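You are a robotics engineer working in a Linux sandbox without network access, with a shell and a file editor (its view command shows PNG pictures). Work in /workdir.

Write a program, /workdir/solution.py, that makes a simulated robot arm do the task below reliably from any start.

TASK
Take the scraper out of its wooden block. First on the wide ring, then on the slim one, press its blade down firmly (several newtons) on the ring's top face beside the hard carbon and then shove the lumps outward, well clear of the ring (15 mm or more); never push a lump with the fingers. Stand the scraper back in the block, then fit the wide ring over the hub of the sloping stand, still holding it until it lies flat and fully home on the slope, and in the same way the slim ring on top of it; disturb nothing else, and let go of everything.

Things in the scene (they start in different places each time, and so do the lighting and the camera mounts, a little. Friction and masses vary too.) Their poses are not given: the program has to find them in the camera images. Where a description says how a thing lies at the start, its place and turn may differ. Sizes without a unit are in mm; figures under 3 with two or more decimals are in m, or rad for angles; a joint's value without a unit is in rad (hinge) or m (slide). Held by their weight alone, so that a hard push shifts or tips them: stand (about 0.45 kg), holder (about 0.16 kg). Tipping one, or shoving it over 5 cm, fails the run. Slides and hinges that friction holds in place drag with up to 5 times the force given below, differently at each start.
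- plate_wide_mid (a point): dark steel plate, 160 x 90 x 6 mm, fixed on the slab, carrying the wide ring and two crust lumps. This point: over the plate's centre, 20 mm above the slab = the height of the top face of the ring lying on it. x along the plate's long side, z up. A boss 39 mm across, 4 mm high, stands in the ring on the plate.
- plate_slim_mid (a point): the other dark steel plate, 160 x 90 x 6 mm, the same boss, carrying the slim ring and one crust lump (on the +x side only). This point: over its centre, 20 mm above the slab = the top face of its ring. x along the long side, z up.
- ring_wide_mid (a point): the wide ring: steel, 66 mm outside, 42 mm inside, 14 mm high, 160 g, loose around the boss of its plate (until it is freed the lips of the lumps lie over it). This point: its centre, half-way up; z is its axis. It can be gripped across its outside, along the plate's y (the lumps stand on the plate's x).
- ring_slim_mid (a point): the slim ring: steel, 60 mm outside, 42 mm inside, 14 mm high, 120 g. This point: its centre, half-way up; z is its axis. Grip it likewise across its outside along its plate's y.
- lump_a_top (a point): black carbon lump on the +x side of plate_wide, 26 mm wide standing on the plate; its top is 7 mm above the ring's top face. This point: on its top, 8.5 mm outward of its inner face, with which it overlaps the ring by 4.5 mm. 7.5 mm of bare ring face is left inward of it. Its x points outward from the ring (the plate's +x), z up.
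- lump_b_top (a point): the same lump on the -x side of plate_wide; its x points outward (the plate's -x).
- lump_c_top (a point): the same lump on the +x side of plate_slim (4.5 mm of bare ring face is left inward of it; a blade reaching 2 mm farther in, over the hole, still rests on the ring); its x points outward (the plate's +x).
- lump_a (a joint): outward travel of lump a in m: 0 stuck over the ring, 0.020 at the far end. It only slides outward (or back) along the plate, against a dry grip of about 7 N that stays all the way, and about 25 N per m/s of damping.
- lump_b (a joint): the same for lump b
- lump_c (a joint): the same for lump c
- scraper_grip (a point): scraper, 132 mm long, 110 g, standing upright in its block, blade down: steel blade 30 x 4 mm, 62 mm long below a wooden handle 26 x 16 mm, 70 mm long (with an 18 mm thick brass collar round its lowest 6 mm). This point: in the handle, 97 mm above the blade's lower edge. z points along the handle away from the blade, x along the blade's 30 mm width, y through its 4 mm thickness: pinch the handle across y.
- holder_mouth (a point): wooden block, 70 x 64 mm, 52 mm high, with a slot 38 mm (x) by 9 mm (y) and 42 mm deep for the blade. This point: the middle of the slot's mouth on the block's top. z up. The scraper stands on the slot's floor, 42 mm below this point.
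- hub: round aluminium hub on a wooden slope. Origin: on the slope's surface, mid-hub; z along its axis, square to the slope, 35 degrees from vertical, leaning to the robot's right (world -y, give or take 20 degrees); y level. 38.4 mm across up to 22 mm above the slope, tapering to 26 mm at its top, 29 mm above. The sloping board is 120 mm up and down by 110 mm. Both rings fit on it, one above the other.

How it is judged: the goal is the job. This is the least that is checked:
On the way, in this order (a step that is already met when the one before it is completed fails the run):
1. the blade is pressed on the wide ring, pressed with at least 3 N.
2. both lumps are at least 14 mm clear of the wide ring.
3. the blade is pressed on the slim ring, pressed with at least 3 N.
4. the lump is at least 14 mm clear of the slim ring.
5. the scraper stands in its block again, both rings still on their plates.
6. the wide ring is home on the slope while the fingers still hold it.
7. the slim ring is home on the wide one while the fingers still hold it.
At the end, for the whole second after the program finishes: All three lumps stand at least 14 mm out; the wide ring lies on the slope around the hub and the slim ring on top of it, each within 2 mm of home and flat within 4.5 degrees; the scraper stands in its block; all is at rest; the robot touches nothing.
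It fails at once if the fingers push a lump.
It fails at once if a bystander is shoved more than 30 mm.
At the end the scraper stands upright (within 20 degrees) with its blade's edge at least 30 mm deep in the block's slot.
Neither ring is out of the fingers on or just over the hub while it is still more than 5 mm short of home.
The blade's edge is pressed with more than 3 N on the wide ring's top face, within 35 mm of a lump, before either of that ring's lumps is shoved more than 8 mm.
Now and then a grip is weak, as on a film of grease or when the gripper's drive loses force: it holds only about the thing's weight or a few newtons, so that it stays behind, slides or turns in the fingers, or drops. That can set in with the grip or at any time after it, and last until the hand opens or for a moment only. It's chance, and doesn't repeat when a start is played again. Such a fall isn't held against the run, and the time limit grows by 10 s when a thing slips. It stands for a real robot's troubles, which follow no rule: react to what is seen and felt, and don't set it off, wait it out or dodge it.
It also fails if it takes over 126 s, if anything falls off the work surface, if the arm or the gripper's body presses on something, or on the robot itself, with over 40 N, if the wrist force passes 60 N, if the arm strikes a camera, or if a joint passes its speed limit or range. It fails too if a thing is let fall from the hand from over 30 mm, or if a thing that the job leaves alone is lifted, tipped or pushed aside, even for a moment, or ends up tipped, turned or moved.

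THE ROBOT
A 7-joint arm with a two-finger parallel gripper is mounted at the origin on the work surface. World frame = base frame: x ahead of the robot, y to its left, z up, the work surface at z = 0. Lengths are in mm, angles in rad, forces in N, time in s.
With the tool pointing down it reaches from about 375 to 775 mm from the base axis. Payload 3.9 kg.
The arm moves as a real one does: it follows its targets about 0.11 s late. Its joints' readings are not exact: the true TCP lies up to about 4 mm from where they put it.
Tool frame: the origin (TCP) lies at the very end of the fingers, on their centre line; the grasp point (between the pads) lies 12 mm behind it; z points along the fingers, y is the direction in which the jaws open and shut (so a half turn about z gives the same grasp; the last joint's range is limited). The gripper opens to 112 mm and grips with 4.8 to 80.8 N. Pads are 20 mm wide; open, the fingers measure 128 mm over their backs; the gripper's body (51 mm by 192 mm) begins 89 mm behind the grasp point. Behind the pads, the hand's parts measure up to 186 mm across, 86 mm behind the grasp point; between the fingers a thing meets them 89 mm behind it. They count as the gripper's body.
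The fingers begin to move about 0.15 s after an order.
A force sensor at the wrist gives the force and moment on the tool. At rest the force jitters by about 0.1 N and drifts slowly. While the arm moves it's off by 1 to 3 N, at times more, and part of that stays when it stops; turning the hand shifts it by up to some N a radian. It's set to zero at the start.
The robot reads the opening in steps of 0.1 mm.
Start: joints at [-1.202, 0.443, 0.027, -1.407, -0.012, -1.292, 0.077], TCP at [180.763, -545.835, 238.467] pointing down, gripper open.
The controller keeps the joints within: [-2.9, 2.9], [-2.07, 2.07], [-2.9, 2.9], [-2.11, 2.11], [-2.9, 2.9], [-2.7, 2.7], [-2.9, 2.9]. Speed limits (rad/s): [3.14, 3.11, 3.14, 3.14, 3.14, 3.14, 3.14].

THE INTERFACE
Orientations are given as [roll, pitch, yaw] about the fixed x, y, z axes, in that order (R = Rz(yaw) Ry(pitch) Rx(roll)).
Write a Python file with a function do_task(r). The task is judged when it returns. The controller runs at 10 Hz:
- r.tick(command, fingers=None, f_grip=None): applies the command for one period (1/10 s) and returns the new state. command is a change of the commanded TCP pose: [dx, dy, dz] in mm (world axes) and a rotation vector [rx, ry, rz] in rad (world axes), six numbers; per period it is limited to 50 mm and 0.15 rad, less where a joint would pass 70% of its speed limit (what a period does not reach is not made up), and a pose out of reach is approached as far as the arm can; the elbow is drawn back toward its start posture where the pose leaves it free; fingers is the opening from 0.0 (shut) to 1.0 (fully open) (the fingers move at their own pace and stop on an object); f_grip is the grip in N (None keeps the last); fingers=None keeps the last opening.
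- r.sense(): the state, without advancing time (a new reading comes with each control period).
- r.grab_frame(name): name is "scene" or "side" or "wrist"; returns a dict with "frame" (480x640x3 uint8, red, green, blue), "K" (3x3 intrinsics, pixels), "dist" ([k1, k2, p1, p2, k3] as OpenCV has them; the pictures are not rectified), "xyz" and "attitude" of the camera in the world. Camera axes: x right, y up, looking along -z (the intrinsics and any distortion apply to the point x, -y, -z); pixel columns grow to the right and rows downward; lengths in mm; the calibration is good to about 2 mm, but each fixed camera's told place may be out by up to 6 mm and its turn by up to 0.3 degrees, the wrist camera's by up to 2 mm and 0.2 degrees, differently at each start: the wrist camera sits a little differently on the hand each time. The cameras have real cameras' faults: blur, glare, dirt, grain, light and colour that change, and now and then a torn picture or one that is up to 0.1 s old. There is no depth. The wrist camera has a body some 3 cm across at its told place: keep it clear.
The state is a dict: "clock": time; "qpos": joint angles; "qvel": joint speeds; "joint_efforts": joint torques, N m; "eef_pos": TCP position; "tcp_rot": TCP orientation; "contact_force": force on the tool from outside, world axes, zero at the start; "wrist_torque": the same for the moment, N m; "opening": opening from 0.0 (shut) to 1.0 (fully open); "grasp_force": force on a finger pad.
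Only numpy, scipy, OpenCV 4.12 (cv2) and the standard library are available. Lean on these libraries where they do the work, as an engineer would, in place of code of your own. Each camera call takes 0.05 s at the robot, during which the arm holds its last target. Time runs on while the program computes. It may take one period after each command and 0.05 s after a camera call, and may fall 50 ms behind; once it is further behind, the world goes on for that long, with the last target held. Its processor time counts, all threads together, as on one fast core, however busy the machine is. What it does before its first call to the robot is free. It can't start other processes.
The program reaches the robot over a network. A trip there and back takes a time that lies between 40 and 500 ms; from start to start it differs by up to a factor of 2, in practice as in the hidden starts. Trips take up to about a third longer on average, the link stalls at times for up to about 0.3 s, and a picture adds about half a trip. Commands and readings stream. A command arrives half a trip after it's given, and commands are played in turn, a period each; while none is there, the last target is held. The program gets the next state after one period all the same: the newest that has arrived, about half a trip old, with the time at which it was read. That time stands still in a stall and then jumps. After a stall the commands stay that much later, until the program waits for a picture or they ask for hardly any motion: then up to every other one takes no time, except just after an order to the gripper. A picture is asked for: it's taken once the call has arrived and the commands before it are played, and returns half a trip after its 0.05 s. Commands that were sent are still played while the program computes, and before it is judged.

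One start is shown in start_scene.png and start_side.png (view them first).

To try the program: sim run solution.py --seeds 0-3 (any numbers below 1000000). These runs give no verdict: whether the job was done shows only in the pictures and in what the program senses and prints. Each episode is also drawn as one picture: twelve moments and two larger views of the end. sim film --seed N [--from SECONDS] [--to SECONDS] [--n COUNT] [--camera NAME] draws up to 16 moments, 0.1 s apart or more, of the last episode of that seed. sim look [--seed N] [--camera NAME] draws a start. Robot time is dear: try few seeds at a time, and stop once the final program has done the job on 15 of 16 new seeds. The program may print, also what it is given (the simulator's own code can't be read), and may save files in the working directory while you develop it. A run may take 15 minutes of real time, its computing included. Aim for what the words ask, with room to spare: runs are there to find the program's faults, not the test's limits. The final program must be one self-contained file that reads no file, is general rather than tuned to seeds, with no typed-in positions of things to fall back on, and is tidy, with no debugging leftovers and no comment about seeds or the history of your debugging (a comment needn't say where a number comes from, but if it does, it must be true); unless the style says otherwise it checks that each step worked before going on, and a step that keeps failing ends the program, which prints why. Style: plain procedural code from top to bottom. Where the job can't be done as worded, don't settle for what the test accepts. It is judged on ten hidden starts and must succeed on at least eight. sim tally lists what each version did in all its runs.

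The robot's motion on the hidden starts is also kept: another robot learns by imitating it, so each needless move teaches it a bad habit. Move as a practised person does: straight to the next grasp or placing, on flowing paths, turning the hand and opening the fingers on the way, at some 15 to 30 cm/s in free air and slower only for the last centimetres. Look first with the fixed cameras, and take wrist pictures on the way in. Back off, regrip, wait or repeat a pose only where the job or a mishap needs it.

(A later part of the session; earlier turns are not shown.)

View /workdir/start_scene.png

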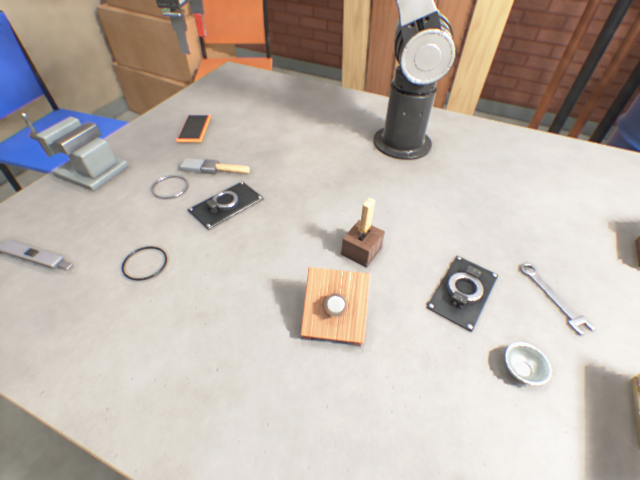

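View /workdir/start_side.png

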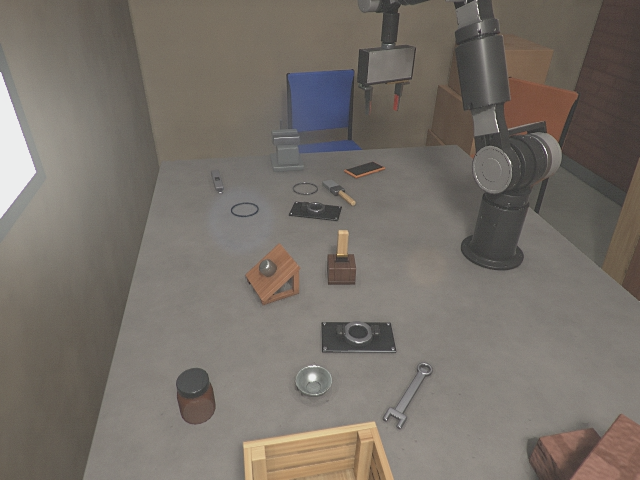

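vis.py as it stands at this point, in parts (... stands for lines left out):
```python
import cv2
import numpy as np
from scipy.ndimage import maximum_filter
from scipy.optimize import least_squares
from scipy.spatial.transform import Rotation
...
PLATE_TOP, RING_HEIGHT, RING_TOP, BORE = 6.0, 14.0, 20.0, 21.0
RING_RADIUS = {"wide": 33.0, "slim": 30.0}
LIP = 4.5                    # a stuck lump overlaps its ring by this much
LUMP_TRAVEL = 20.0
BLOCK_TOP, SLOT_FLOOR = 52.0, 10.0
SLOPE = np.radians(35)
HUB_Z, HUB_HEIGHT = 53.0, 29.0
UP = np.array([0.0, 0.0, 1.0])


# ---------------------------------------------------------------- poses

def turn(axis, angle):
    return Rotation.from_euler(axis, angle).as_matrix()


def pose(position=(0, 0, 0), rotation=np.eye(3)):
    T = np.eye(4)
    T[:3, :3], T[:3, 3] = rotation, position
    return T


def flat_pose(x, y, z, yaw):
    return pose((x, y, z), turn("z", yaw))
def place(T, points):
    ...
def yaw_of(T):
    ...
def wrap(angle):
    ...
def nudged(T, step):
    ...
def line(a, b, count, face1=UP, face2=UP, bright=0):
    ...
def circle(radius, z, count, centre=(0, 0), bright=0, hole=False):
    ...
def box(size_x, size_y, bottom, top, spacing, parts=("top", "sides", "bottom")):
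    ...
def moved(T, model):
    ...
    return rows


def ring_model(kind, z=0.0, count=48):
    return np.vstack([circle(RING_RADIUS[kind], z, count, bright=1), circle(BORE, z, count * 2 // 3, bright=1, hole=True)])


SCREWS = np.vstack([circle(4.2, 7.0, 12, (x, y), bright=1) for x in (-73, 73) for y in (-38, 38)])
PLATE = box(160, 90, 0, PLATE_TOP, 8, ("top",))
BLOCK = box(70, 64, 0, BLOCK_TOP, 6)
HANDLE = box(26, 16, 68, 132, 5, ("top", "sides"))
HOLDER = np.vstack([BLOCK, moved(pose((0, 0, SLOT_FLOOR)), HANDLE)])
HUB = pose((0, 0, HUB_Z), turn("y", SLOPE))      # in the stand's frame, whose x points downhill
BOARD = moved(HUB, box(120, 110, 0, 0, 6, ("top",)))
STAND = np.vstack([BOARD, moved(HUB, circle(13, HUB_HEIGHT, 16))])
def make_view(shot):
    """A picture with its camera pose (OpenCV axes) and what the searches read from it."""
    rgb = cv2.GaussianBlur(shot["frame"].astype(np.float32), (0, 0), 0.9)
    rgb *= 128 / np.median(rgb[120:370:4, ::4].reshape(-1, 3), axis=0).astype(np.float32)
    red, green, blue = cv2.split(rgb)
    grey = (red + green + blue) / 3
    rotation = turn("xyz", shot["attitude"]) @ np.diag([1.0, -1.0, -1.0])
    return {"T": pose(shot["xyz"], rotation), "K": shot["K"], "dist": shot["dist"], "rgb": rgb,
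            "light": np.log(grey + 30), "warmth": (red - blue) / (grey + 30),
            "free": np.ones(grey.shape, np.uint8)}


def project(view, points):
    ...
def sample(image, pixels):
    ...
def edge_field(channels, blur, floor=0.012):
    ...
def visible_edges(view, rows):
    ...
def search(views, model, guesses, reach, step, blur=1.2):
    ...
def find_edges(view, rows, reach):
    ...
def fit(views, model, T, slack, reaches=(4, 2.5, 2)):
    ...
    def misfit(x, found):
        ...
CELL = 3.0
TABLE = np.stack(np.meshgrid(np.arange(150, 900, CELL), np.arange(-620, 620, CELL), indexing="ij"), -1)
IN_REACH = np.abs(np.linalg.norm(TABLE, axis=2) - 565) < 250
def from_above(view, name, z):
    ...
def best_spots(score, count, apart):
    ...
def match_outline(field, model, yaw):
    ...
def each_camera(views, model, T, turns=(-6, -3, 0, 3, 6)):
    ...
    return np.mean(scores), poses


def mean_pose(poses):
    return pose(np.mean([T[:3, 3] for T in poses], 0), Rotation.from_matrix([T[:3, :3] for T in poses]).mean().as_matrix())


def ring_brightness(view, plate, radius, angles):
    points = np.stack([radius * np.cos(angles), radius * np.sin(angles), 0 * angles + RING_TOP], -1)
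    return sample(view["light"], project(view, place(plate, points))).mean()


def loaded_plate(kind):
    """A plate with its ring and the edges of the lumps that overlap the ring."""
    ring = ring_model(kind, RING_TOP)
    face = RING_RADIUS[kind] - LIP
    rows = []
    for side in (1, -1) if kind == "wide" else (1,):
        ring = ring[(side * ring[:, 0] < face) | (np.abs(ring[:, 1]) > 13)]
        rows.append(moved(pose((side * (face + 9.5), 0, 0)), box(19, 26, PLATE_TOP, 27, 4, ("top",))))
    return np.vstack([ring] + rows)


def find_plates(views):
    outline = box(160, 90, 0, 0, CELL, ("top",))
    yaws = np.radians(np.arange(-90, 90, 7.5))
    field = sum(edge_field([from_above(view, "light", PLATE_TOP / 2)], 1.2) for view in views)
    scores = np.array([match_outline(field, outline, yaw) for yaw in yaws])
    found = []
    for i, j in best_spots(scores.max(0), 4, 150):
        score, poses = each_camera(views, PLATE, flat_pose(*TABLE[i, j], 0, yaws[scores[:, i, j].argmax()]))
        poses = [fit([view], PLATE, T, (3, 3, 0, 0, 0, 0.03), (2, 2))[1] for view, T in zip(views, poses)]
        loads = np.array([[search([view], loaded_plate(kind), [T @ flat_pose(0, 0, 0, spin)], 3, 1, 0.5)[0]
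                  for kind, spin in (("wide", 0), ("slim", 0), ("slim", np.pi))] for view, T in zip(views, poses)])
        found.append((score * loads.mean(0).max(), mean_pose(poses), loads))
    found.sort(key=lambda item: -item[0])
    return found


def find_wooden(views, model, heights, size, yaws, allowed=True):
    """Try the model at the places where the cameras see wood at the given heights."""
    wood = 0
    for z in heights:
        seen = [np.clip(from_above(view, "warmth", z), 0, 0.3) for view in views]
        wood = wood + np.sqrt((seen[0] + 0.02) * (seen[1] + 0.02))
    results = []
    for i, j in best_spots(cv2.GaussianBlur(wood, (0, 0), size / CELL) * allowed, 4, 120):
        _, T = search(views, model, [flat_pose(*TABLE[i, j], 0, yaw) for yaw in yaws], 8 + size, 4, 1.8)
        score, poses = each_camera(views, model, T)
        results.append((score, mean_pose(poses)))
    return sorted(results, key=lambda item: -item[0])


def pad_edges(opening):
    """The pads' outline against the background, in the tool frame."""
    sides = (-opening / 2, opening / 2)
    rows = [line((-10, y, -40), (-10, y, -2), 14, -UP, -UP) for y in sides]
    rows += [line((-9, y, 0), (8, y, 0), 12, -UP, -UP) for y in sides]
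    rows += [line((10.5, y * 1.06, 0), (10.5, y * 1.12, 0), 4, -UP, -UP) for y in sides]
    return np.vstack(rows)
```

```bash
cd /workdir; python3 - <<'E'
s=open('vis.py').read()
s=s[:s.index('def ring_brightness')]+s[s.index('def loaded_plate'):s.index('def find_plates')]
s=s.replace('''def turn(axis, angle):
    return Rotation.from_euler(axis, angle).as_matrix()
''','''def turn(axis, angle):
    return cv2.Rodrigues(np.eye(3)["xyz".index(axis)] * angle)[0]


def from_rpy(angles):
    return Rotation.from_euler("xyz", angles).as_matrix()
''').replace('turn("xyz", shot["attitude"])','from_rpy(shot["attitude"])')
s+='''def find_plates(views):
    """The two plates by name. Edges alone favour the slim ring, so the two are compared."""
    outline = box(160, 90, 0, 0, CELL, ("top",))
    yaws = np.radians(np.arange(-90, 90, 7.5))
    field = sum(edge_field([from_above(view, "light", PLATE_TOP / 2)], 1.2) for view in views)
    scores = np.array([match_outline(field, outline, yaw) for yaw in yaws])
    found = []
    for i, j in best_spots(scores.max(0), 4, 150):
        score, poses = each_camera(views, PLATE, flat_pose(*TABLE[i, j], 0, yaws[scores[:, i, j].argmax()]))
        poses = [fit([view], PLATE, T, (3, 3, 0, 0, 0, 0.03), (2, 2))[1] for view, T in zip(views, poses)]
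        wide, slim = np.mean([[search([view], loaded_plate(kind), [T, T @ HALF_TURN], 3, 1, 0.5)[0]
                               for kind in RING_RADIUS] for view, T in zip(views, poses)], axis=0)
        screws = max(search([view], SCREWS, [T], 3, 1, 0.5)[0] for view, T in zip(views, poses))
        found.append((score * max(wide, slim) + 0.2 * screws, slim - wide, mean_pose(poses)))
    best = sorted(found, key=lambda item: -item[0])[:2]
    wide, slim = sorted(best, key=lambda item: item[1])
    return best[1][0], {"wide": wide[2], "slim": slim[2]}


def find_wooden(views, model, heights, size, yaws, allowed=True):
    """Try the model at the places where the cameras see wood at the given heights."""
    wood = 0
    for z in heights:
        seen = [np.clip(from_above(view, "warmth", z), 0, 0.3) for view in views]
        wood = wood + np.sqrt((seen[0] + 0.02) * (seen[1] + 0.02))
    wood = cv2.GaussianBlur(wood, (0, 0), size / CELL) * allowed
    found = []
    for i, j in best_spots(wood, 4, 120):
        _, T = search(views, model, [flat_pose(*TABLE[i, j], 0, yaw) for yaw in yaws], 8 + size, 4, 1.8)
        score, poses = each_camera(views, model, T)
        found.append((score * np.sqrt(wood[i, j]), score, mean_pose(poses)))
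    return max(found, key=lambda item: item[0])[1:]


def pad_edges():
    """The open pads' outline against the background, in the tool frame."""
    sides = (-56.9, 56.9)        # blur and the pads' ribs widen the gap in the picture
    rows = [line((-10, y, -40), (-10, y, -2), 14, -UP, -UP) for y in sides]
    rows += [line((-9, y, 0), (8, y, 0), 12, -UP, -UP) for y in sides]
    rows += [line((10.5, y * 1.05, 0), (10.5, y * 1.11, 0), 4, -UP, -UP) for y in sides]
    return np.vstack(rows)
'''
s=s.replace('''SCREWS = np''','''HALF_TURN = flat_pose(0, 0, 0, np.pi)
SCREWS = np''')
open('vis.py','w').write(s)
E
cat > task.py <<'E'


# ---------------------------------------------------------------- the arm
# A hand pose is [x, y, z, roll, tilt, yaw]. Upright is roll = tilt = 0; a positive tilt leans
# the hand about the jaws' axis toward its camera; yaw is not wrapped, so it fixes the way round.

PERIOD, MAX_OPENING = 0.1, 112.0
LINKS = np.array([(0, 0, 0), (0, 76.4, 276.6), (0, 0, 0), (0, -68.7, 465.6), (0, 0, 0), (0, -46.3, 386.9), (0, 0, 351.4)])
JOINT_SIGNS = (1, 1, 1, -1, 1, -1, 1)


class Failure(Exception):
    """A step went wrong for good."""


def tool_pose(hand):
    return pose(hand[:3], turn("z", hand[5]) @ turn("y", hand[4]) @ turn("x", np.pi + hand[3]))


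def hand_for(point, local, yaw, tilt=0.0, roll=0.0):
    """The hand pose that brings a point of the tool frame to a point of the world."""
    hand = np.array([0, 0, 0, roll, tilt, yaw], float)
    hand[:3] = point - place(tool_pose(hand), local)
    return hand


def shifted(hand, offset):
    return hand + np.r_[offset, 0, 0, 0]


def nearest_yaw(yaw, reference):
    """The yaw, give or take half turns, that is nearest to the reference."""
    return reference + wrap(2 * (yaw - reference)) / 2


def joint_room(hand):
    """Least distance (rad) of the joints from their limits or a stretched elbow; negative if out of reach."""
    goal = tool_pose(hand)
    wrist = place(goal, (0, 0, -LINKS[-1, 2]))
    bearing = np.arctan2(wrist[1], wrist[0])

    def error(free):
        position, rotation = np.zeros(3), np.eye(3)
        for i, angle in enumerate(np.insert(free, 2, 0)):
            position = position + rotation @ LINKS[i]
            rotation = rotation @ turn("zy"[i % 2], JOINT_SIGNS[i] * angle)
        return np.r_[(position - goal[:3, 3]) / 300, (rotation * (-1, -1, 1) - goal[:3, :3]).ravel()]

    found = least_squares(error, [bearing, 0.6, -1.4, 0, -1.1, bearing - hand[5]], method="lm", xtol=1e-3, max_nfev=100)
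    base, shoulder, elbow, forearm, wrist_bend, spin = found.x
    return min(2.11 + elbow, -0.3 - elbow, 2.9 - abs(spin), 2.7 - abs(wrist_bend)) - 100 * found.cost


def connect(r):
    state = r.sense()
    roll, tilt, yaw = state["tcp_rot"]
    return {"r": r, "state": state, "hand": np.r_[state["eef_pos"], wrap(roll - np.pi), tilt, yaw],
            "mount": np.zeros(3), "rest": state["contact_force"], "held": None}


def step(arm, hand, opening=None, grip=None):
    """Command one period toward a hand pose; the opening is in mm."""
    spin = tool_pose(hand)[:3, :3] @ tool_pose(arm["hand"])[:3, :3].T
    command = np.r_[hand[:3] - arm["hand"][:3], Rotation.from_matrix(spin).as_rotvec()]
    arm["state"] = arm["r"].tick(command, None if opening is None else opening / MAX_OPENING, grip)
    arm["hand"] = np.array(hand, float)


def hold(arm, periods):
    for _ in range(periods):
        step(arm, arm["hand"])


def gap(arm):
    return arm["state"]["opening"] * MAX_OPENING


def measured(arm):
    return pose(arm["state"]["eef_pos"], from_rpy(arm["state"]["tcp_rot"]))


def load(arm):
    """Force on the tool since it last rested in free air."""
    return arm["state"]["contact_force"] - arm["rest"]


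def flowing_path(start, stops, speed):
    """Hand poses, one per period. Each stop is (pose, blend): the next leg sets off while this
    one still has blend mm to go, which rounds the corner."""
    fine = PERIOD / 10
    legs, begin = [], 0
    for goal, blend in stops:
        change = goal - start
        length = np.linalg.norm(change[:3])
        cruise = max(length / speed, np.linalg.norm(change[3:]) / 1.15, fine)
        ramp = np.clip(np.sqrt(length + 200 * np.linalg.norm(change[3:])) / 14, 0.2, 0.6)
        done = np.cumsum(np.convolve(np.ones(round(cruise / fine)), np.hanning(round(ramp / fine))))
        done /= done[-1]
        if legs:
            begin = max(begin, legs[-1][0] + len(legs[-1][1]) - len(done))
        legs.append((begin, done, change))
        begin += np.searchsorted(done, 1 - min(blend / max(length, 1e-6), 0.6) - 1e-9)
        start = goal
    times = np.arange(10, legs[-1][0] + len(legs[-1][1]) + 9, 10)
    return start - sum(np.outer(1 - np.interp(times - at, np.arange(len(done)), done), change) for at, done, change in legs)


def glide(arm, *stops, speed=270.0, opening=None):
    """Move through the stops; the last is a bare pose."""
    for hand in flowing_path(arm["hand"], [*stops[:-1], (stops[-1], 0)], speed):
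        step(arm, hand, opening)


def set_fingers(arm, opening, grip=None):
    """Move the fingers and wait until they have arrived or stopped on something."""
    step(arm, arm["hand"], opening, grip)
    for count in range(25):
        before = gap(arm)
        hold(arm, 1)
        squeezing = grip is not None and arm["state"]["grasp_force"] > 0.6 * grip
        if abs(gap(arm) - opening) < 3 or abs(gap(arm) - before) < 0.3 and (squeezing or count > 10):
            return


def cover(view, T, low, high):
    """Mark the box between two corners, in the frame T, as hiding what lies behind it."""
    corners = np.stack(np.meshgrid(*zip(low, high)), -1).reshape(-1, 3)
    cv2.fillConvexPoly(view["free"], cv2.convexHull(project(view, place(T, corners)).astype(np.int32)), 0)


def wrist_view(arm):
    """A wrist picture at rest, with the hand masked out. view["tool"] is the tool's pose in it."""
    hold(arm, 2)
    view = make_view(arm["r"].grab_frame("wrist"))
    arm["state"] = arm["r"].sense()
    arm["rest"] = arm["state"]["contact_force"]
    view["tool"] = tool = view["T"] @ arm["camera_to_tool"]
    view["T"] = pose(tool[:3, :3] @ arm["mount"]) @ view["T"]
    view["free"][370:] = 0
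    for side in (-1, 1):
        inner = gap(arm) / 2 - 1
        cover(view, tool, (-12, side * inner, -60), (13, side * (inner + 10), 1))
        cover(view, tool, (-14, side * inner, -100), (16, side * (inner + 22), -28))
    return view


def calibrate_wrist_camera(arm):
    """Find how the camera sits on the hand from where the open pads appear."""
    view = make_view(arm["r"].grab_frame("wrist"))
    arm["state"] = arm["r"].sense()
    tool = measured(arm)
    arm["camera_to_tool"] = np.linalg.inv(view["T"]) @ tool
    met, seen = fit([view], pad_edges(), tool, (3, 3, 1.5, 0, 0, 0), (8, 4, 3))
    arm["mount"] = -(np.linalg.inv(tool) @ seen)[:3, 3]
    print("mount", met, arm["mount"])


def look(arm, model, guess, slack):
    view = wrist_view(arm)
    guesses = [guess @ flat_pose(0, 0, 0, angle) for angle in np.radians(np.arange(-6, 6.1, 2))]
    _, T = search([view], model, guesses, 15, 1.5)
    met, T = fit([view], model, T, slack)
    print("look %.2f" % met, (np.linalg.inv(guess) @ T)[:3, 3].round(1), np.degrees(yaw_of(T) - yaw_of(guess)).round(1))
    return view, T


def do_task(r):
    arm = connect(r)
    views = [make_view(r.grab_frame(name)) for name in ("scene", "side")]
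    calibrate_wrist_camera(arm)
    _, plates = find_plates(views)
    _, stand = find_wooden(views, STAND, (45,), 28, np.radians(np.arange(-180, 180, 10)))
    _, holder = find_wooden(views, HOLDER, (20, 45, 90, 110, 130), 10, np.radians(np.arange(-90, 90, 10)), np.linalg.norm(TABLE - stand[:2, 3], axis=2) > 90)
    glide(arm, hand_for(place(holder, (0, 0, 170)), (0, 0, 0), yaw_of(holder)), opening=45)
    view, holder = look(arm, HOLDER, holder, (10, 10, 1, 0, 0, .1))
    edge = np.array([0, 0, 74.])
    home = hand_for(place(holder, (0, 0, 10)), edge, yaw_of(holder))
    glide(arm, (shifted(home, UP * 70), 15), home, speed=150)
    set_fingers(arm, 0, 80)
    plate = plates["wide"]
    yaw = nearest_yaw(yaw_of(plate) + np.pi / 2, yaw_of(holder))
    glide(arm, (shifted(home, UP * 85), 30), (hand_for(place(plate, (0, 0, 95)), edge, yaw), 50), hand_for(place(plate, (0, 0, 50)), edge, yaw))
    view, plate = look(arm, np.vstack([PLATE, SCREWS]), plate, (10, 10, 5, 0, 0, .1))
    yaw = nearest_yaw(yaw_of(plate) + np.pi / 2, yaw)
    for side in (1, -1):
        out = side * plate[:3, 0]
        roll = np.radians(5) * np.sign(out @ turn("z", yaw)[:, 1])
        spot = hand_for(place(plate, (side * 23, 0, 20)), edge, yaw, 0, roll)
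        print("spot", spot)
        glide(arm, shifted(spot, UP * 5), speed=100)
        for i in range(25):
            step(arm, shifted(arm["hand"], -UP * 0.6))
            if load(arm)[2] > 3:
                break
        hold(arm, 10)
        for i in range(40):
            step(arm, shifted(arm["hand"], out * 0.8))
            if -load(arm) @ out > 36:
                break
        hold(arm, 4)
        glide(arm, (shifted(arm["hand"], -out * 8), 2), shifted(arm["hand"], -out * 8 + UP * 25), speed=100)
        wrist_view(arm)
E
cat > build.sh <<'E'
cat vis.py task.py > solution.py
cat solution.py wrap.py > dev.py
E
cat > wrap.py <<'E'

import pickle as _pk, time as _tm, os as _os, sys as _sys, traceback as _tb
class _Rec:
    def __init__(s,r): s.r=r; s.log=[]; s.pics=[]; s.T=r.sense()['eef_pos'].copy()
    def sense(s): return s.r.sense()
    def tick(s,c,f=None,g=None):
        st=s.r.tick(c,f,g); s.T=s.T+np.array(c[:3])
        fr=_sys._getframe(1); names=[]
        while fr and len(names)<6: names.append(fr.f_code.co_name); fr=fr.f_back
        s.log.append((s.T,f,g,st,names)); return st
    def grab_frame(s,n):
        f=s.r.grab_frame(n); s.pics.append((n,f,s.r.sense(),len(s.log))); return f
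_do=do_task
def do_task(r):
    rec=_Rec(r)
    try: _do(rec)
    except Exception: print(_tb.format_exc())
    g=cv2.resize(rec.pics[0][1]['frame'],(80,60),interpolation=cv2.INTER_AREA)
    name='runs/r%d.pkl'%(_tm.time_ns()//1000%10**11)
    print('saved',name,'clock %.1f'%r.sense()['clock'])
    _pk.dump((rec.log,rec.pics),open(name,'wb'))
E
cat > show.py <<'E'
import pickle,sys,numpy as np
log,pics=pickle.load(open(sys.argv[1],'rb'));a,b=float(sys.argv[2]),float(sys.argv[3])
np.set_printoptions(suppress=True,linewidth=200)
rest=np.zeros(3);pi={p[3]:p for p in pics}
for i,(T,f,g,s,n) in enumerate(log):
    if i in pi: rest=pi[i][2]['contact_force']
    if a<=s['clock']<=b:
        if i in pi: print('PIC',pi[i][0])
        print('%.2f'%s['clock'],T.round(1),(s['eef_pos']-T).round(1),'F',(s['contact_force']-rest).round(1),'%.1f %.0f'%(s['opening']*112,s['grasp_force']),'' if f is None else 'f%.0f'%(f*112),'/'.join(n[1:4]))
E
mkdir -p runs; sh build.sh; sim run dev.py --seeds 0 && python3 show.py $(ls -t runs/*|head -1) 6 40
```

```text
seed 0: ran (32.26 s, 0.57 s of it while the program computed)
  peaks (forces smoothed over 0.04 s; joint_speed as a share of its limit): {'wrist_N': 50.06, 'joint_speed': 0.21}
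  printed:
    mount 1.0 [1.98342704 1.19877339 0.17569949]
    look 0.70 [-0.9 -1.4 -4.1] 0.0
    look 0.89 [-2.6 -3.2 -0.5] 0.1
    spot [ 4.80761755e+02  2.57193722e+02  9.31705097e+01 -8.72664626e-02
      0.00000000e+00  1.66136160e+00]
    spot [4.47796460e+02 2.54200021e+02 9.31705097e+01 8.72664626e-02
     0.00000000e+00 1.66136160e+00]
    saved runs/r22457352080.pkl clock 30.8
seed 0 drawn, picture: /workdir/pics/film_23_0.png
1 run
6.01 [451.6 -35.1 142.2] [ 1.8  0.9 26.8] F [-0.1  0.4  0.9] 45.0 0  glide/do_task/do_task
6.10 [451.6 -35.1 131.6] [ 4.4  0.3 32.7] F [1.1 0.4 1.1] 45.0 0  glide/do_task/do_task
6.18 [451.6 -35.1 117.8] [ 3.  -0.1 38.5] F [ 0.  -0.1  0.3] 45.0 0  glide/do_task/do_task
6.30 [451.6 -35.1 103.4] [ 1.1 -0.5 45.3] F [-0.3 -0.6  0.2] 45.0 0  glide/do_task/do_task
6.39 [451.6 -35.1  91.2] [ 1.2 -0.3 52.3] F [ 0.2 -0.2  0.7] 45.0 0  glide/do_task/do_task
6.50 [451.6 -35.1  83.6] [ 0.8 -0.1 50.2] F [-0.9 -0.3  0.3] 45.0 0  glide/do_task/do_task
6.58 [451.6 -35.1  80.4] [ 0.8  0.3 43.6] F [-0.4 -0.5  0.3] 45.0 0  glide/do_task/do_task
6.70 [451.6 -35.1  79.9] [ 0.3  0.9 27.7] F [ 1.4 -0.1  0.6] 45.0 0  glide/do_task/do_task
6.79 [451.6 -35.1  79.9] [-0.1  1.2 15.7] F [ 0.  -0.4 -0.5] 45.0 0  glide/do_task/do_task
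6.90 [451.6 -35.1  79.9] [-0.4  0.7  5.8] F [-0.1 -0.   0.5] 45.0 0 f0 set_fingers/do_task/do_task
7.00 [451.6 -35.1  79.9] [-0.3  0.1  1.6] F [ 0.1  0.2 -0.2] 45.0 0  hold/set_fingers/do_task
7.08 [451.6 -35.1  79.9] [-0.2 -0.5  0.6] F [0.3 0.  0.1] 45.0 0  hold/set_fingers/do_task
7.19 [451.6 -35.1  79.9] [-0.9 -1.3  0.4] F [0.2 0.1 0.5] 45.0 0  hold/set_fingers/do_task
7.31 [451.6 -35.1  79.9] [-2.1 -0.9 -0.1] F [0.4 0.1 0.1] 43.5 0  hold/set_fingers/do_task
7.38 [451.6 -35.1  79.9] [-2.4 -0.8 -0.3] F [0.2 0.  0. ] 37.2 0  hold/set_fingers/do_task
7.50 [451.6 -35.1  79.9] [-1.2 -0.6  0.1] F [ 0.3 -0.1  0.2] 22.2 0  hold/set_fingers/do_task
7.61 [451.6 -35.1  79.9] [-0.6 -0.5  0.3] F [ 0.4  0.  -1.1] 15.7 80  hold/set_fingers/do_task
7.68 [451.6 -35.1  79.9] [-0.4 -0.4  0.3] F [ 0.2  0.  -0.9] 15.7 80  hold/set_fingers/do_task
7.80 [451.6 -35.1  80.2] [-0.1 -0.4  0.1] F [ 0.5  0.2 -1. ] 15.7 80  glide/do_task/do_task
7.88 [451.6 -35.1  83.5] [ 0.1 -0.4 -3.1] F [ 0.4  0.  -0.9] 15.7 80  glide/do_task/do_task
8.01 [451.6 -35.1  94. ] [  0.3  -0.4 -13.6] F [ 0.3  0.  -1. ] 15.7 80  glide/do_task/do_task
8.07 [451.6 -35.1 113.2] [  0.3  -0.3 -32.8] F [ 0.5  0.2 -1.1] 15.7 80  glide/do_task/do_task
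8.21 [451.6 -35.1 135.9] [  0.8  -0.3 -55.1] F [-0.2  0.3 -0.8] 15.7 80  glide/do_task/do_task
8.30 [451.7 -34.9 153.5] [  0.2  -0.5 -71.5] F [ 0.7 -0.2 -1.6] 15.7 80  glide/do_task/do_task
8.40 [451.8 -32.3 162.4] [ -1.8  -3.1 -73.8] F [-0.1 -0.3 -1.8] 15.7 80  glide/do_task/do_task
8.50 [452.2 -23.9 164.9] [ -1.7 -11.6 -59.9] F [ 0.2  0.1 -1.5] 15.7 80  glide/do_task/do_task
8.60 [453.   -8.6 165.2] [ -2.  -26.8 -39.8] F [ 0.4 -0.7 -1.4] 15.7 80  glide/do_task/do_task
8.68 [454.   11.4 165.5] [ -2.3 -46.8 -23.4] F [ 0.2 -0.8 -0.7] 15.7 80  glide/do_task/do_task
8.80 [455.1  33.  165.8] [ -2.8 -66.6  -8.3] F [ 0.6 -0.2 -0.3] 15.7 80  glide/do_task/do_task
8.91 [456.2  54.6 166.1] [ -4.5 -83.   -3.1] F [-0.3 -2.6 -0.3] 15.7 80  glide/do_task/do_task
8.98 [457.3  76.3 166.4] [ -5.1 -94.8  -2.1] F [-0.6 -2.3  0. ] 15.7 80  glide/do_task/do_task
9.10 [458.4  97.9 166.7] [ -4.  -94.6  -1.5] F [-1.  -2.5 -0.9] 15.7 80  glide/do_task/do_task
9.20 [459.5 119.6 167. ] [ -4.1 -94.9  -1.6] F [-0.  -3.6 -1.4] 15.7 80  glide/do_task/do_task
9.31 [460.6 141.2 167.3] [ -5.3 -93.1  -1.9] F [-0.9 -4.4 -1.8] 15.7 80  glide/do_task/do_task
9.41 [461.7 162.8 167.6] [ -5.2 -93.2  -0.6] F [-1.  -4.7  0.6] 15.7 80  glide/do_task/do_task
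9.45 [462.8 184.5 168. ] [  -5.5 -105.8    0.2] F [-0.1 -4.7 -0. ] 15.7 80  glide/do_task/do_task
9.58 [463.9 206.1 168.3] [ -4.7 -98.5   1.9] F [ 0.7 -6.1 -0.9] 15.7 80  glide/do_task/do_task
9.70 [464.9 226.9 168.3] [ -4.5 -94.2   2.3] F [ 0.8 -6.7 -1.3] 15.7 80  glide/do_task/do_task
9.79 [465.8 244.  164.4] [ -4.4 -91.5   6.5] F [ 0.3 -7.3 -0.8] 15.7 80  glide/do_task/do_task
9.90 [466.3 254.5 151.5] [ -3.7 -78.5  19.7] F [ 0.4 -7.9 -1.6] 15.7 80  glide/do_task/do_task
10.01 [466.6 258.5 135.2] [ -2.7 -59.2  36.4] F [ 1.3 -8.  -2.5] 15.7 80  glide/do_task/do_task
10.08 [466.6 259.1 125.9] [ -1.9 -43.9  45.8] F [ 3.  -8.8 -0.7] 15.7 80  glide/do_task/do_task
10.20 [466.6 259.1 124. ] [ -0.8 -21.9  45. ] F [ 3.7 -7.9 -0.5] 15.7 80  glide/do_task/do_task
10.29 [466.6 259.1 124. ] [ -1.6 -10.9  36.6] F [  3.1 -10.5  -0.4] 15.7 80  glide/do_task/do_task
10.40 [466.6 259.1 124. ] [ 1.   0.8 22.2] F [ 4.2 -8.6 -0.6] 15.7 80  hold/wrist_view/look
10.50 [466.6 259.1 124. ] [0.1 2.4 8.9] F [  4.5 -10.4  -1.4] 15.7 80  hold/wrist_view/look
PIC wrist
11.14 [466.7 259.1 123.8] [-0.7 -1.   0.5] F [-0.6 -0.3  0.1] 15.7 80  glide/do_task/do_task
11.24 [467.6 258.9 122.1] [-1.3 -0.5  2.4] F [-0.2 -0.1 -0.3] 15.7 80  glide/do_task/do_task
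11.33 [470.4 258.6 117.1] [-3.9  0.   7.5] F [-0.3 -0.2 -0.2] 15.7 80  glide/do_task/do_task
11.45 [474.5 258.  109.5] [-8.   0.8 15. ] F [-0.3 -0.1 -0.4] 15.7 80  glide/do_task/do_task
11.52 [478.3 257.5 102.7] [-11.7   1.3  21.8] F [-0.4 -0.2 -0.3] 15.7 80  glide/do_task/do_task
11.64 [480.3 257.3  99.1] [-11.2   2.   24.6] F [-0.7 -1.   0.8] 15.7 80  glide/do_task/do_task
11.74 [480.7 257.2  98.2] [-8.2  3.9 22.3] F [ 0.6 -1.1  0.5] 15.7 80  glide/do_task/do_task
11.84 [480.8 257.2  98.2] [-5.4  3.5 15.3] F [-0.4 -0.7 -0.2] 15.7 80  glide/do_task/do_task
11.95 [480.8 257.2  97.6] [-1.9  2.7  8.5] F [ 1.  -0.6 -1.1] 15.7 80  do_task/do_task/main
12.03 [480.8 257.2  97. ] [-0.1  2.1  5.3] F [-0.  -0.6 -1.2] 15.7 80  do_task/do_task/main
12.15 [480.8 257.2  96.4] [0.5 1.1 3.4] F [ 0.2 -0.1 -0.7] 15.7 80  do_task/do_task/main
12.24 [480.8 257.2  95.8] [0.9 0.2 3.6] F [ 0.   0.2 -0.5] 15.7 80  do_task/do_task/main
12.32 [480.8 257.2  95.2] [ 1.1 -0.7  3.8] F [ 0.1  0.1 -0.2] 15.7 80  do_task/do_task/main
12.44 [480.8 257.2  94.6] [ 0.2 -1.   3.2] F [-0.4  0.2 -0.2] 15.7 80  do_task/do_task/main
12.54 [480.8 257.2  94. ] [-0.5 -1.2  2.7] F [ 0.1  0.2 -0.3] 15.7 80  do_task/do_task/main
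12.65 [480.8 257.2  93.4] [-1.1 -1.5  2.2] F [ 0.1  0.1 -0.3] 15.7 80  do_task/do_task/main
12.74 [480.8 257.2  92.8] [-1.7 -1.6  2. ] F [-0.3 -0.3 -0.4] 15.7 80  do_task/do_task/main
12.83 [480.8 257.2  92.2] [-1.1 -1.2  2.4] F [-0.   0.  -0.2] 15.7 80  do_task/do_task/main
12.93 [480.8 257.2  91.6] [-0.6 -0.8  2.8] F [ 0.1 -0.1 -0.4] 15.7 80  do_task/do_task/main
13.05 [480.8 257.2  91. ] [-0.3 -0.6  2.8] F [ 0.1 -0.3 -0.3] 15.7 80  do_task/do_task/main
13.14 [480.8 257.2  90.4] [-0.1 -0.6  3. ] F [ 0.2 -0.3 -0.2] 15.7 80  do_task/do_task/main
13.24 [480.8 257.2  89.8] [-0.1 -0.4  3. ] F [ 0.1 -0.1 -0.4] 15.7 80  do_task/do_task/main
13.32 [480.8 257.2  89.2] [-0.  -0.4  3.2] F [ 0.1 -0.4 -0.4] 15.7 80  do_task/do_task/main
13.43 [480.8 257.2  88.6] [ 0.  -0.4  3.2] F [-0.1 -0.  -0.1] 15.7 80  do_task/do_task/main
13.54 [480.8 257.2  88. ] [ 0.  -0.4  3.1] F [-0.3  0.1 -0.3] 15.7 80  do_task/do_task/main
13.64 [480.8 257.2  87.4] [ 0.  -0.4  3.1] F [-0.2 -0.2 -0.5] 15.7 80  do_task/do_task/main
13.75 [480.8 257.2  86.8] [ 0.  -0.4  3.1] F [-0.1 -0.1 -0.3] 15.7 80  do_task/do_task/main
13.82 [480.8 257.2  86.2] [ 0.1 -0.4  3.4] F [-1.  -0.5  4.3] 15.7 80  do_task/do_task/main
13.94 [480.8 257.2  86.2] [ 0.6 -0.2  3.3] F [-1.7 -0.6  8.9] 15.7 80  hold/do_task/do_task
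14.04 [480.8 257.2  86.2] [ 0.9 -0.1  3.3] F [-2.2 -0.5 12.7] 15.7 80  hold/do_task/do_task
14.14 [480.8 257.2  86.2] [ 1.3 -0.   3.2] F [-2.8 -0.8 16.5] 15.7 80  hold/do_task/do_task
14.22 [480.8 257.2  86.2] [1.6 0.1 3.2] F [-3.2 -0.9 19.4] 15.7 80  hold/do_task/do_task
14.33 [480.8 257.2  86.2] [1.8 0.1 3.2] F [-3.3 -1.  19.5] 15.7 80  hold/do_task/do_task
14.44 [480.8 257.2  86.2] [1.8 0.2 3.2] F [-3.3 -1.  19.3] 15.7 80  hold/do_task/do_task
14.53 [480.8 257.2  86.2] [1.8 0.1 3.2] F [-3.4 -1.1 19.4] 15.7 80  hold/do_task/do_task
14.62 [480.8 257.2  86.2] [1.8 0.1 3.2] F [-3.4 -1.1 19.4] 15.7 80  hold/do_task/do_task
14.74 [480.8 257.2  86.2] [1.8 0.1 3.2] F [-3.5 -1.2 19.4] 15.7 80  hold/do_task/do_task
14.84 [480.8 257.2  86.2] [1.8 0.2 3.2] F [-3.6 -1.3 19.5] 15.7 80  hold/do_task/do_task
14.91 [481.6 257.3  86.2] [0.9 0.1 3.1] F [-3.7 -1.2 19.6] 15.7 80  do_task/do_task/main
15.04 [482.4 257.3  86.2] [0.2 0.1 3.2] F [-3.8 -1.3 19.6] 15.7 80  do_task/do_task/main
15.13 [483.2 257.4  86.2] [-0.6 -0.   3.2] F [-3.8 -1.2 19.9] 15.7 80  do_task/do_task/main
15.23 [483.9 257.5  86.2] [-1.3 -0.1  3.2] F [-3.5 -1.3 19.2] 15.7 80  do_task/do_task/main
15.35 [484.7 257.6  86.2] [-1.3  0.1  3.2] F [-3.1 -1.2 18.3] 15.7 80  do_task/do_task/main
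15.44 [485.5 257.6  86.2] [-1.1  0.3  3.2] F [-3.1 -1.  18.3] 15.7 80  do_task/do_task/main
15.55 [486.3 257.7  86.2] [-1.2  0.5  3.1] F [-8.5 -2.8 24.8] 15.7 80  do_task/do_task/main
15.64 [487.1 257.8  86.2] [-1.9  0.3  3.1] F [-9.2 -2.4 25.4] 15.7 80  do_task/do_task/main
15.74 [487.9 257.8  86.2] [-2.5  0.3  3.1] F [-10.9  -2.3  27.9] 15.7 80  do_task/do_task/main
15.84 [488.7 257.9  86.2] [-3.2  0.3  3.1] F [-12.9  -2.2  29.7] 15.7 80  do_task/do_task/main
15.94 [489.5 258.   86.2] [-3.8  0.2  3.1] F [-14.8  -2.1  31.9] 15.7 80  do_task/do_task/main
16.05 [490.3 258.1  86.2] [-4.4  0.2  3.1] F [-16.8  -2.3  34.2] 15.7 80  do_task/do_task/main
16.15 [491.1 258.1  86.2] [-5.1  0.2  3.1] F [-18.4  -2.2  36.2] 15.7 80  do_task/do_task/main
16.24 [491.9 258.2  86.2] [-5.5  0.1  3.1] F [-18.5  -2.4  36. ] 15.7 80  do_task/do_task/main
16.34 [492.7 258.3  86.2] [-5.5  0.1  3.1] F [-18.6  -2.4  36. ] 15.7 80  do_task/do_task/main
16.40 [493.5 258.4  86.2] [-5.8  0.1  3.1] F [-18.9  -2.4  35.8] 15.7 80  do_task/do_task/main
16.54 [494.3 258.4  86.2] [-5.5  0.1  3.1] F [-18.5  -2.1  35.4] 15.7 80  do_task/do_task/main
16.64 [495.1 258.5  86.2] [-5.5  0.1  3. ] F [-18.6  -1.9  35.5] 15.7 80  do_task/do_task/main
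16.73 [495.9 258.6  86.2] [-5.6  0.2  3. ] F [-18.4  -1.6  35.1] 15.7 80  do_task/do_task/main
16.84 [496.7 258.6  86.2] [-5.6  0.2  2.9] F [-17.8  -1.8  33.9] 15.7 80  do_task/do_task/main
16.94 [497.5 258.7  86.2] [-5.7  0.2  2.8] F [-18.   -2.   32.8] 15.7 80  do_task/do_task/main
17.04 [498.3 258.8  86.2] [-5.8  0.2  2.6] F [-17.2  -2.   30.5] 15.7 80  do_task/do_task/main
17.14 [499.1 258.9  86.2] [-6.   0.2  2.3] F [-16.8  -1.3  27.4] 15.7 80  do_task/do_task/main
17.22 [499.9 258.9  86.2] [-6.8 -0.3  0.5] F [-4.5 -0.6 -0.8] 15.7 80  do_task/do_task/main
17.33 [500.7 259.   86.2] [-7.2 -0.5 -0.8] F [-7.9 -1.2 -0. ] 15.7 80  do_task/do_task/main
17.44 [501.5 259.1  86.2] [-7.8 -0.5 -1.4] F [-11.2  -2.    0.3] 15.7 80  do_task/do_task/main
17.54 [502.3 259.1  86.2] [-8.4 -0.5 -1.7] F [-11.9  -1.7   0.4] 15.7 80  do_task/do_task/main
17.62 [503.1 259.2  86.2] [-9.  -0.5 -1.8] F [-12.2  -1.7   0.5] 15.7 80  do_task/do_task/main
17.71 [503.9 259.3  86.2] [-9.2 -0.5 -1.8] F [-12.6  -2.1   0.5] 15.7 80  do_task/do_task/main
17.83 [504.7 259.4  86.2] [-9.1 -0.4 -1.8] F [-12.3  -2.1   0.4] 15.7 80  do_task/do_task/main
17.93 [505.5 259.4  86.2] [-9.3 -0.3 -1.9] F [-12.1  -2.3   0.2] 15.7 80  do_task/do_task/main
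18.04 [506.3 259.5  86.2] [-9.4 -0.3 -1.9] F [-12.1  -2.7   0.2] 15.7 80  do_task/do_task/main
18.13 [507.1 259.6  86.2] [-9.6 -0.2 -2. ] F [-12.2  -3.    0.2] 15.7 80  do_task/do_task/main
18.23 [507.9 259.7  86.2] [-9.8 -0.1 -2. ] F [-12.1  -3.4  -0.4] 15.7 80  do_task/do_task/main
18.34 [508.6 259.7  86.2] [-9.8 -0.  -2.1] F [-11.9  -3.6  -0.4] 15.7 80  do_task/do_task/main
18.41 [509.4 259.8  86.2] [-10.2   0.1  -2.1] F [-12.   -3.7  -0.4] 15.7 80  do_task/do_task/main
18.52 [510.2 259.9  86.2] [-10.3   0.3  -2.1] F [-12.   -3.7  -0.7] 15.7 80  do_task/do_task/main
18.63 [511.  259.9  86.2] [-10.4   0.6  -2.2] F [-12.   -3.5  -1.2] 15.7 80  do_task/do_task/main
18.73 [511.8 260.   86.2] [-10.6   0.9  -2.2] F [-12.   -3.5  -1.1] 15.7 80  do_task/do_task/main
18.84 [512.6 260.1  86.2] [-10.7   1.2  -2.2] F [-12.2  -3.3  -1.4] 15.7 80  do_task/do_task/main
18.93 [512.6 260.1  86.2] [-10.1   1.5  -2.3] F [-11.8  -3.5  -1.4] 15.7 80  hold/do_task/do_task
19.04 [512.6 260.1  86.2] [-9.4  2.  -2.3] F [-12.   -3.8  -1.2] 15.7 80  hold/do_task/do_task
19.13 [512.6 260.1  86.2] [-8.8  2.2 -2.3] F [-12.   -3.6  -1.1] 15.7 80  hold/do_task/do_task
19.24 [512.6 260.1  86.2] [-7.8  2.3 -2.3] F [-12.1  -3.1  -1. ] 15.7 80  hold/do_task/do_task
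19.32 [510.4 259.9  86.2] [-5.2  2.6 -2.3] F [-11.7  -3.4  -1.1] 15.7 80  glide/do_task/do_task
19.44 [504.9 259.4  86.2] [ 0.3  3.  -2.3] F [-11.8  -2.4  -1.8] 15.7 80  glide/do_task/do_task
19.52 [504.7 259.4  87.7] [ 0.6  3.  -3.8] F [-11.8  -2.2  -1.7] 15.7 80  glide/do_task/do_task
19.64 [504.7 259.4  94. ] [  0.7   3.  -10.1] F [-11.8  -1.3  -1.8] 15.7 80  glide/do_task/do_task
19.74 [504.7 259.4 103.3] [  0.7   2.9 -19.4] F [-11.8   0.1  -1.5] 15.7 80  glide/do_task/do_task
19.84 [504.7 259.4 109.6] [  0.3   1.8 -26.7] F [-3.8 -0.3 -1.2] 15.7 80  glide/do_task/do_task
19.94 [504.7 259.4 111.1] [  0.1   1.  -27. ] F [-3.4 -0.7 -1.7] 15.7 80  glide/do_task/do_task
20.03 [504.7 259.4 111.2] [ -0.3   0.6 -22.8] F [-3.  -0.4 -1.9] 15.7 80  glide/do_task/do_task
20.14 [504.7 259.4 111.2] [ -0.8  -0.1 -13.5] F [ 0.  -1.1 -0.6] 15.7 80  hold/wrist_view/do_task
20.24 [504.7 259.4 111.2] [ 0.1  0.1 -4.1] F [-0.4 -0.4  0.2] 15.7 80  hold/wrist_view/do_task
PIC wrist
20.87 [504.6 259.4 111.1] [ 0.5 -0.8  1.1] F [-0.  -0.1  0. ] 15.7 80  glide/do_task/do_task
20.97 [503.4 259.2 110.9] [ 1.6 -0.6  1.4] F [-0.  -0.1 -0. ] 15.7 80  glide/do_task/do_task
21.07 [499.7 258.9 110. ] [5.1 0.1 2.2] F [-0.1  0.   0.1] 15.7 80  glide/do_task/do_task
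21.16 [492.9 258.3 108.5] [11.9  0.8  3.8] F [-0.1 -0.   0.1] 15.7 80  glide/do_task/do_task
21.27 [483.9 257.5 106.4] [20.7  1.5  5.8] F [0.1 0.2 0.2] 15.7 80  glide/do_task/do_task
21.36 [474.3 256.6 104.2] [29.4  1.8  8. ] F [-0.   0.3  0.6] 15.7 80  glide/do_task/do_task
21.47 [464.8 255.7 102.1] [36.   1.2 10. ] F [ 0.4 -0.4  0.3] 15.7 80  glide/do_task/do_task
21.57 [456.5 255.  100.2] [37.5  2.4 10.9] F [ 0.2  0.9 -0.1] 15.7 80  glide/do_task/do_task
21.67 [450.9 254.5  98.9] [34.4  3.4 10.8] F [-0.2  0.9  0.3] 15.7 80  glide/do_task/do_task
21.76 [448.4 254.3  98.3] [28.4  2.9  9.2] F [0.1 0.9 1.1] 15.7 80  glide/do_task/do_task
21.84 [447.8 254.2  98.2] [21.1  1.9  6.8] F [0.6 0.4 1.1] 15.7 80  glide/do_task/do_task
21.96 [447.8 254.2  98.2] [11.3  0.8  3.8] F [-0.2  0.8  0.6] 15.7 80  glide/do_task/do_task
22.07 [447.8 254.2  97.6] [5.  0.2 2.6] F [-0.3  0.   1.2] 15.7 80  do_task/do_task/main
22.13 [447.8 254.2  97. ] [ 2.8 -0.1  2.6] F [-0.3 -0.   0.7] 15.7 80  do_task/do_task/main
22.27 [447.8 254.2  96.4] [ 0.9 -0.2  2.8] F [-0.4  0.1  0.7] 15.7 80  do_task/do_task/main
22.35 [447.8 254.2  95.8] [ 0.7 -0.1  3.4] F [-0.3  0.4  0.8] 15.7 80  do_task/do_task/main
22.48 [447.8 254.2  95.2] [ 0.6 -0.1  3.7] F [-0.2  0.2  0.8] 15.7 80  do_task/do_task/main
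22.57 [447.8 254.2  94.6] [ 0.5 -0.2  3.8] F [-0.3  0.1  0.9] 15.7 80  do_task/do_task/main
22.67 [447.8 254.2  94. ] [ 0.3 -0.2  4. ] F [-0.3  0.1  0.8] 15.7 80  do_task/do_task/main
22.75 [447.8 254.2  93.4] [ 0.3 -0.2  4.1] F [-0.2  0.2  0.9] 15.7 80  do_task/do_task/main
22.87 [447.8 254.2  92.8] [ 0.1 -0.3  3.5] F [0.1 0.5 0.8] 15.7 80  do_task/do_task/main
22.97 [447.8 254.2  92.2] [ 0.1 -0.2  3.4] F [-0.6  0.1  0.8] 15.7 80  do_task/do_task/main
23.07 [447.8 254.2  91.6] [ 0.  -0.2  3.2] F [-0.4 -0.1  1.1] 15.7 80  do_task/do_task/main
23.17 [447.8 254.2  91. ] [ 0.  -0.2  3.2] F [-0.4  0.2  0.9] 15.7 80  do_task/do_task/main
23.27 [447.8 254.2  90.4] [ 0.  -0.2  3.1] F [-0.4  0.1  0.9] 15.7 80  do_task/do_task/main
23.36 [447.8 254.2  89.8] [ 0.  -0.2  3.2] F [-0.3  0.2  0.9] 15.7 80  do_task/do_task/main
23.47 [447.8 254.2  89.2] [ 0.1 -0.1  3.1] F [-0.4 -0.   0.9] 15.7 80  do_task/do_task/main
23.54 [447.8 254.2  88.6] [ 0.  -0.1  3.2] F [-0.2  0.3  1. ] 15.7 80  do_task/do_task/main
23.67 [447.8 254.2  88. ] [ 0.1 -0.2  3.1] F [-0.9  0.3  0.7] 15.7 80  do_task/do_task/main
23.77 [447.8 254.2  87.4] [ 0.3 -0.8  3.1] F [-0.4  0.2  1.1] 15.7 80  do_task/do_task/main
23.87 [447.8 254.2  86.8] [ 0.5 -1.   3.2] F [-0.7  0.2  3.6] 15.7 80  do_task/do_task/main
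23.98 [447.8 254.2  86.8] [ 0.5 -1.   3.1] F [-0.9 -1.   9. ] 15.7 80  hold/do_task/do_task
24.05 [447.8 254.2  86.8] [ 0.6 -1.   3.1] F [-1.2 -1.  12.1] 15.7 80  hold/do_task/do_task
24.06 [447.8 254.2  86.8] [ 0.6 -0.9  3. ] F [-1.3 -1.1 12.4] 15.7 80  hold/do_task/do_task
24.06 [447.8 254.2  86.8] [ 0.6 -0.9  3. ] F [-1.3 -1.1 12.4] 15.7 80  hold/do_task/do_task
24.37 [447.8 254.2  86.8] [ 0.7 -1.   2.9] F [-2.7 -1.3 21.6] 15.7 80  hold/do_task/do_task
24.43 [447.8 254.2  86.8] [ 0.7 -0.9  2.9] F [-2.6 -1.5 21.5] 15.7 80  hold/do_task/do_task
24.56 [447.8 254.2  86.8] [ 0.7 -0.9  2.9] F [-2.7 -1.4 21.3] 15.7 80  hold/do_task/do_task
24.66 [447.8 254.2  86.8] [ 0.7 -0.9  2.9] F [-2.7 -1.3 21.1] 15.7 80  hold/do_task/do_task
24.73 [447.8 254.2  86.8] [ 0.7 -0.9  2.9] F [-2.8 -1.4 21. ] 15.7 80  hold/do_task/do_task
24.86 [447.8 254.2  86.8] [ 0.7 -0.9  2.9] F [-2.6 -1.3 20.8] 15.7 80  hold/do_task/do_task
24.96 [447.  254.1  86.8] [ 1.5 -0.9  2.9] F [-2.9 -1.2 20.6] 15.7 80  do_task/do_task/main
25.07 [446.2 254.1  86.8] [ 2.3 -0.8  2.9] F [-2.8 -1.1 20.5] 15.7 80  do_task/do_task/main
25.18 [445.4 254.   86.8] [ 3.1 -0.7  2.9] F [-2.6 -1.6 20.5] 15.7 80  do_task/do_task/main
25.27 [444.6 253.9  86.8] [ 3.9 -0.7  3. ] F [-2.6 -1.5 20.5] 15.7 80  do_task/do_task/main
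25.37 [443.8 253.8  86.8] [ 4.7 -0.6  2.9] F [-2.4 -1.1 25. ] 15.7 80  do_task/do_task/main
25.48 [443.  253.8  86.8] [ 5.4 -0.5  2.8] F [-1.4 -1.6 33.7] 15.7 80  do_task/do_task/main
25.57 [442.2 253.7  86.8] [ 6.1 -0.4  2.7] F [-0.9 -1.9 41.3] 15.7 80  do_task/do_task/main
25.64 [441.4 253.6  86.8] [ 6.9 -0.4  2.7] F [-0.6 -1.8 47.5] 15.7 80  do_task/do_task/main
25.76 [440.6 253.5  86.8] [ 7.6 -0.3  2.7] F [ 0.1 -1.9 51.9] 15.7 80  do_task/do_task/main
25.85 [439.8 253.5  86.8] [ 8.2 -0.2  2.7] F [ 1.2 -2.2 50.9] 15.7 80  do_task/do_task/main
25.97 [439.  253.4  86.8] [ 8.8 -0.2  2.7] F [ 2.3 -2.3 50. ] 15.7 80  do_task/do_task/main
26.07 [438.2 253.3  86.8] [ 9.4 -0.1  2.7] F [ 3.4 -2.4 49.3] 15.7 80  do_task/do_task/main
26.16 [437.4 253.3  86.8] [10.  -0.   2.7] F [ 4.5 -2.6 48.1] 15.7 80  do_task/do_task/main
26.27 [436.6 253.2  86.8] [10.5 -0.   2.7] F [ 5.5 -2.5 47.2] 15.7 80  do_task/do_task/main
26.37 [435.8 253.1  86.8] [11.1  0.   2.7] F [ 6.7 -2.7 46.3] 15.7 80  do_task/do_task/main
26.48 [435.  253.   86.8] [11.7  0.1  2.8] F [ 8.1 -2.7 44.8] 15.7 80  do_task/do_task/main
26.57 [434.3 253.   86.8] [11.8  0.3  2.8] F [ 7.6 -1.7 45.7] 15.7 80  do_task/do_task/main
26.67 [433.5 252.9  86.8] [12.1  0.4  2.8] F [ 6.7 -1.  46. ] 15.7 80  do_task/do_task/main
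26.76 [432.7 252.8  86.8] [12.2  0.5  2.8] F [ 8.1 -1.4 44.6] 15.7 80  do_task/do_task/main
26.86 [431.9 252.8  86.8] [12.3  0.7  2.8] F [ 8.1 -0.6 44. ] 15.7 80  do_task/do_task/main
26.92 [431.1 252.7  86.8] [12.4  0.7  2.8] F [ 7.1 -0.3 45.4] 15.7 80  do_task/do_task/main
26.92 [430.3 252.6  86.8] [13.2  0.8  2.8] F [ 7.1 -0.3 45.4] 15.7 80  do_task/do_task/main
27.15 [429.5 252.5  86.8] [13.1  0.9  2.9] F [ 9.7 -0.8 43.4] 15.7 80  do_task/do_task/main
27.25 [428.7 252.5  86.8] [13.7  1.   2.9] F [10.8 -0.8 42.2] 15.7 80  do_task/do_task/main
27.33 [427.9 252.4  86.8] [14.3  1.   2.9] F [11.6 -0.6 41.2] 15.7 80  do_task/do_task/main
27.47 [427.1 252.3  86.8] [14.9  1.1  2.9] F [13.  -0.7 40.6] 15.7 80  do_task/do_task/main
27.57 [426.3 252.2  86.8] [15.5  1.1  2.9] F [14.4 -0.7 39.2] 15.7 80  do_task/do_task/main
27.64 [425.5 252.2  86.8] [16.2  1.2  2.9] F [15.2 -0.8 38.4] 15.7 80  do_task/do_task/main
27.77 [424.7 252.1  86.8] [16.8  1.2  2.9] F [17.  -0.9 36.9] 15.7 80  do_task/do_task/main
27.88 [423.9 252.   86.8] [17.4  1.3  3. ] F [18.2 -1.1 35.6] 15.7 80  do_task/do_task/main
27.97 [423.1 252.   86.8] [17.8  1.3  3. ] F [17.8 -0.5 35.6] 15.7 80  do_task/do_task/main
28.07 [422.3 251.9  86.8] [17.7  1.4  3. ] F [17.8 -0.4 35.8] 15.7 80  do_task/do_task/main
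28.17 [421.5 251.8  86.8] [17.7  1.4  2.9] F [17.9  0.  35.6] 15.7 80  do_task/do_task/main
28.27 [420.7 251.7  86.8] [17.5  1.4  2.9] F [17.1 -0.2 35.5] 15.7 80  do_task/do_task/main
28.37 [419.9 251.7  86.8] [17.3  1.4  2.9] F [16.8  0.  36.2] 15.7 80  do_task/do_task/main
28.42 [419.1 251.6  86.8] [17.5  1.5  2.8] F [16.2 -0.  36.4] 15.7 80  do_task/do_task/main
28.42 [418.3 251.5  86.8] [18.3  1.6  2.8] F [16.2 -0.  36.4] 15.7 80  do_task/do_task/main
28.42 [417.5 251.5  86.8] [19.1  1.6  2.8] F [16.2 -0.  36.4] 15.7 80  do_task/do_task/main
28.77 [416.7 251.4  86.8] [11.4  0.9 -0.2] F [11.3  1.4  0.9] 15.7 80  do_task/do_task/main
28.88 [415.9 251.3  86.8] [10.6  0.7 -0.9] F [11.4  1.6  2. ] 15.7 80  do_task/do_task/main
28.97 [415.9 251.3  86.8] [ 9.9  0.6 -1.3] F [12.2  1.6  2.3] 15.7 80  hold/do_task/do_task
29.05 [415.9 251.3  86.8] [ 9.1  0.6 -1.8] F [12.   1.3  2.2] 15.7 80  hold/do_task/do_task
29.18 [415.9 251.3  86.8] [ 7.8  0.5 -2.5] F [12.   1.4  2. ] 15.7 80  hold/do_task/do_task
29.23 [415.9 251.3  86.8] [ 7.3  0.3 -2.7] F [11.8  1.5  1.8] 15.7 80  hold/do_task/do_task
29.38 [418.2 251.5  86.8] [ 4.1  0.1 -2.7] F [12.7  1.4  0.2] 15.7 80  glide/do_task/do_task
29.46 [423.6 252.   86.8] [-1.4 -0.4 -2.7] F [12.8  1.9 -0.7] 15.7 80  glide/do_task/do_task
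29.56 [423.9 252.   88.3] [-1.7 -0.5 -4.2] F [12.8  1.9 -0.9] 15.7 80  glide/do_task/do_task
29.66 [423.9 252.   94.6] [ -1.7  -0.5 -10.5] F [12.9  1.9 -1.2] 15.7 80  glide/do_task/do_task
29.77 [423.9 252.  103.9] [ -1.7  -0.5 -19.8] F [12.8  2.1 -1.2] 15.7 80  glide/do_task/do_task
29.87 [423.9 252.  110.2] [ -1.3   0.1 -25.2] F [ 5.4  0.  -0.4] 15.7 80  glide/do_task/do_task
29.98 [423.9 252.  111.7] [ -1.    0.6 -25.3] F [ 3.9  1.  -0.4] 15.7 80  glide/do_task/do_task
30.07 [423.9 252.  111.8] [ -0.6   0.3 -23.4] F [ 6.1  0.7 -1. ] 15.7 80  glide/do_task/do_task
30.14 [423.9 252.  111.8] [ -0.4   0.3 -19.7] F [ 6.3  0.6 -0.2] 15.7 80  hold/wrist_view/do_task
30.15 [423.9 252.  111.8] [ -0.4   0.3 -19.1] F [ 6.3  0.7 -0.5] 15.7 80  hold/wrist_view/do_task
```

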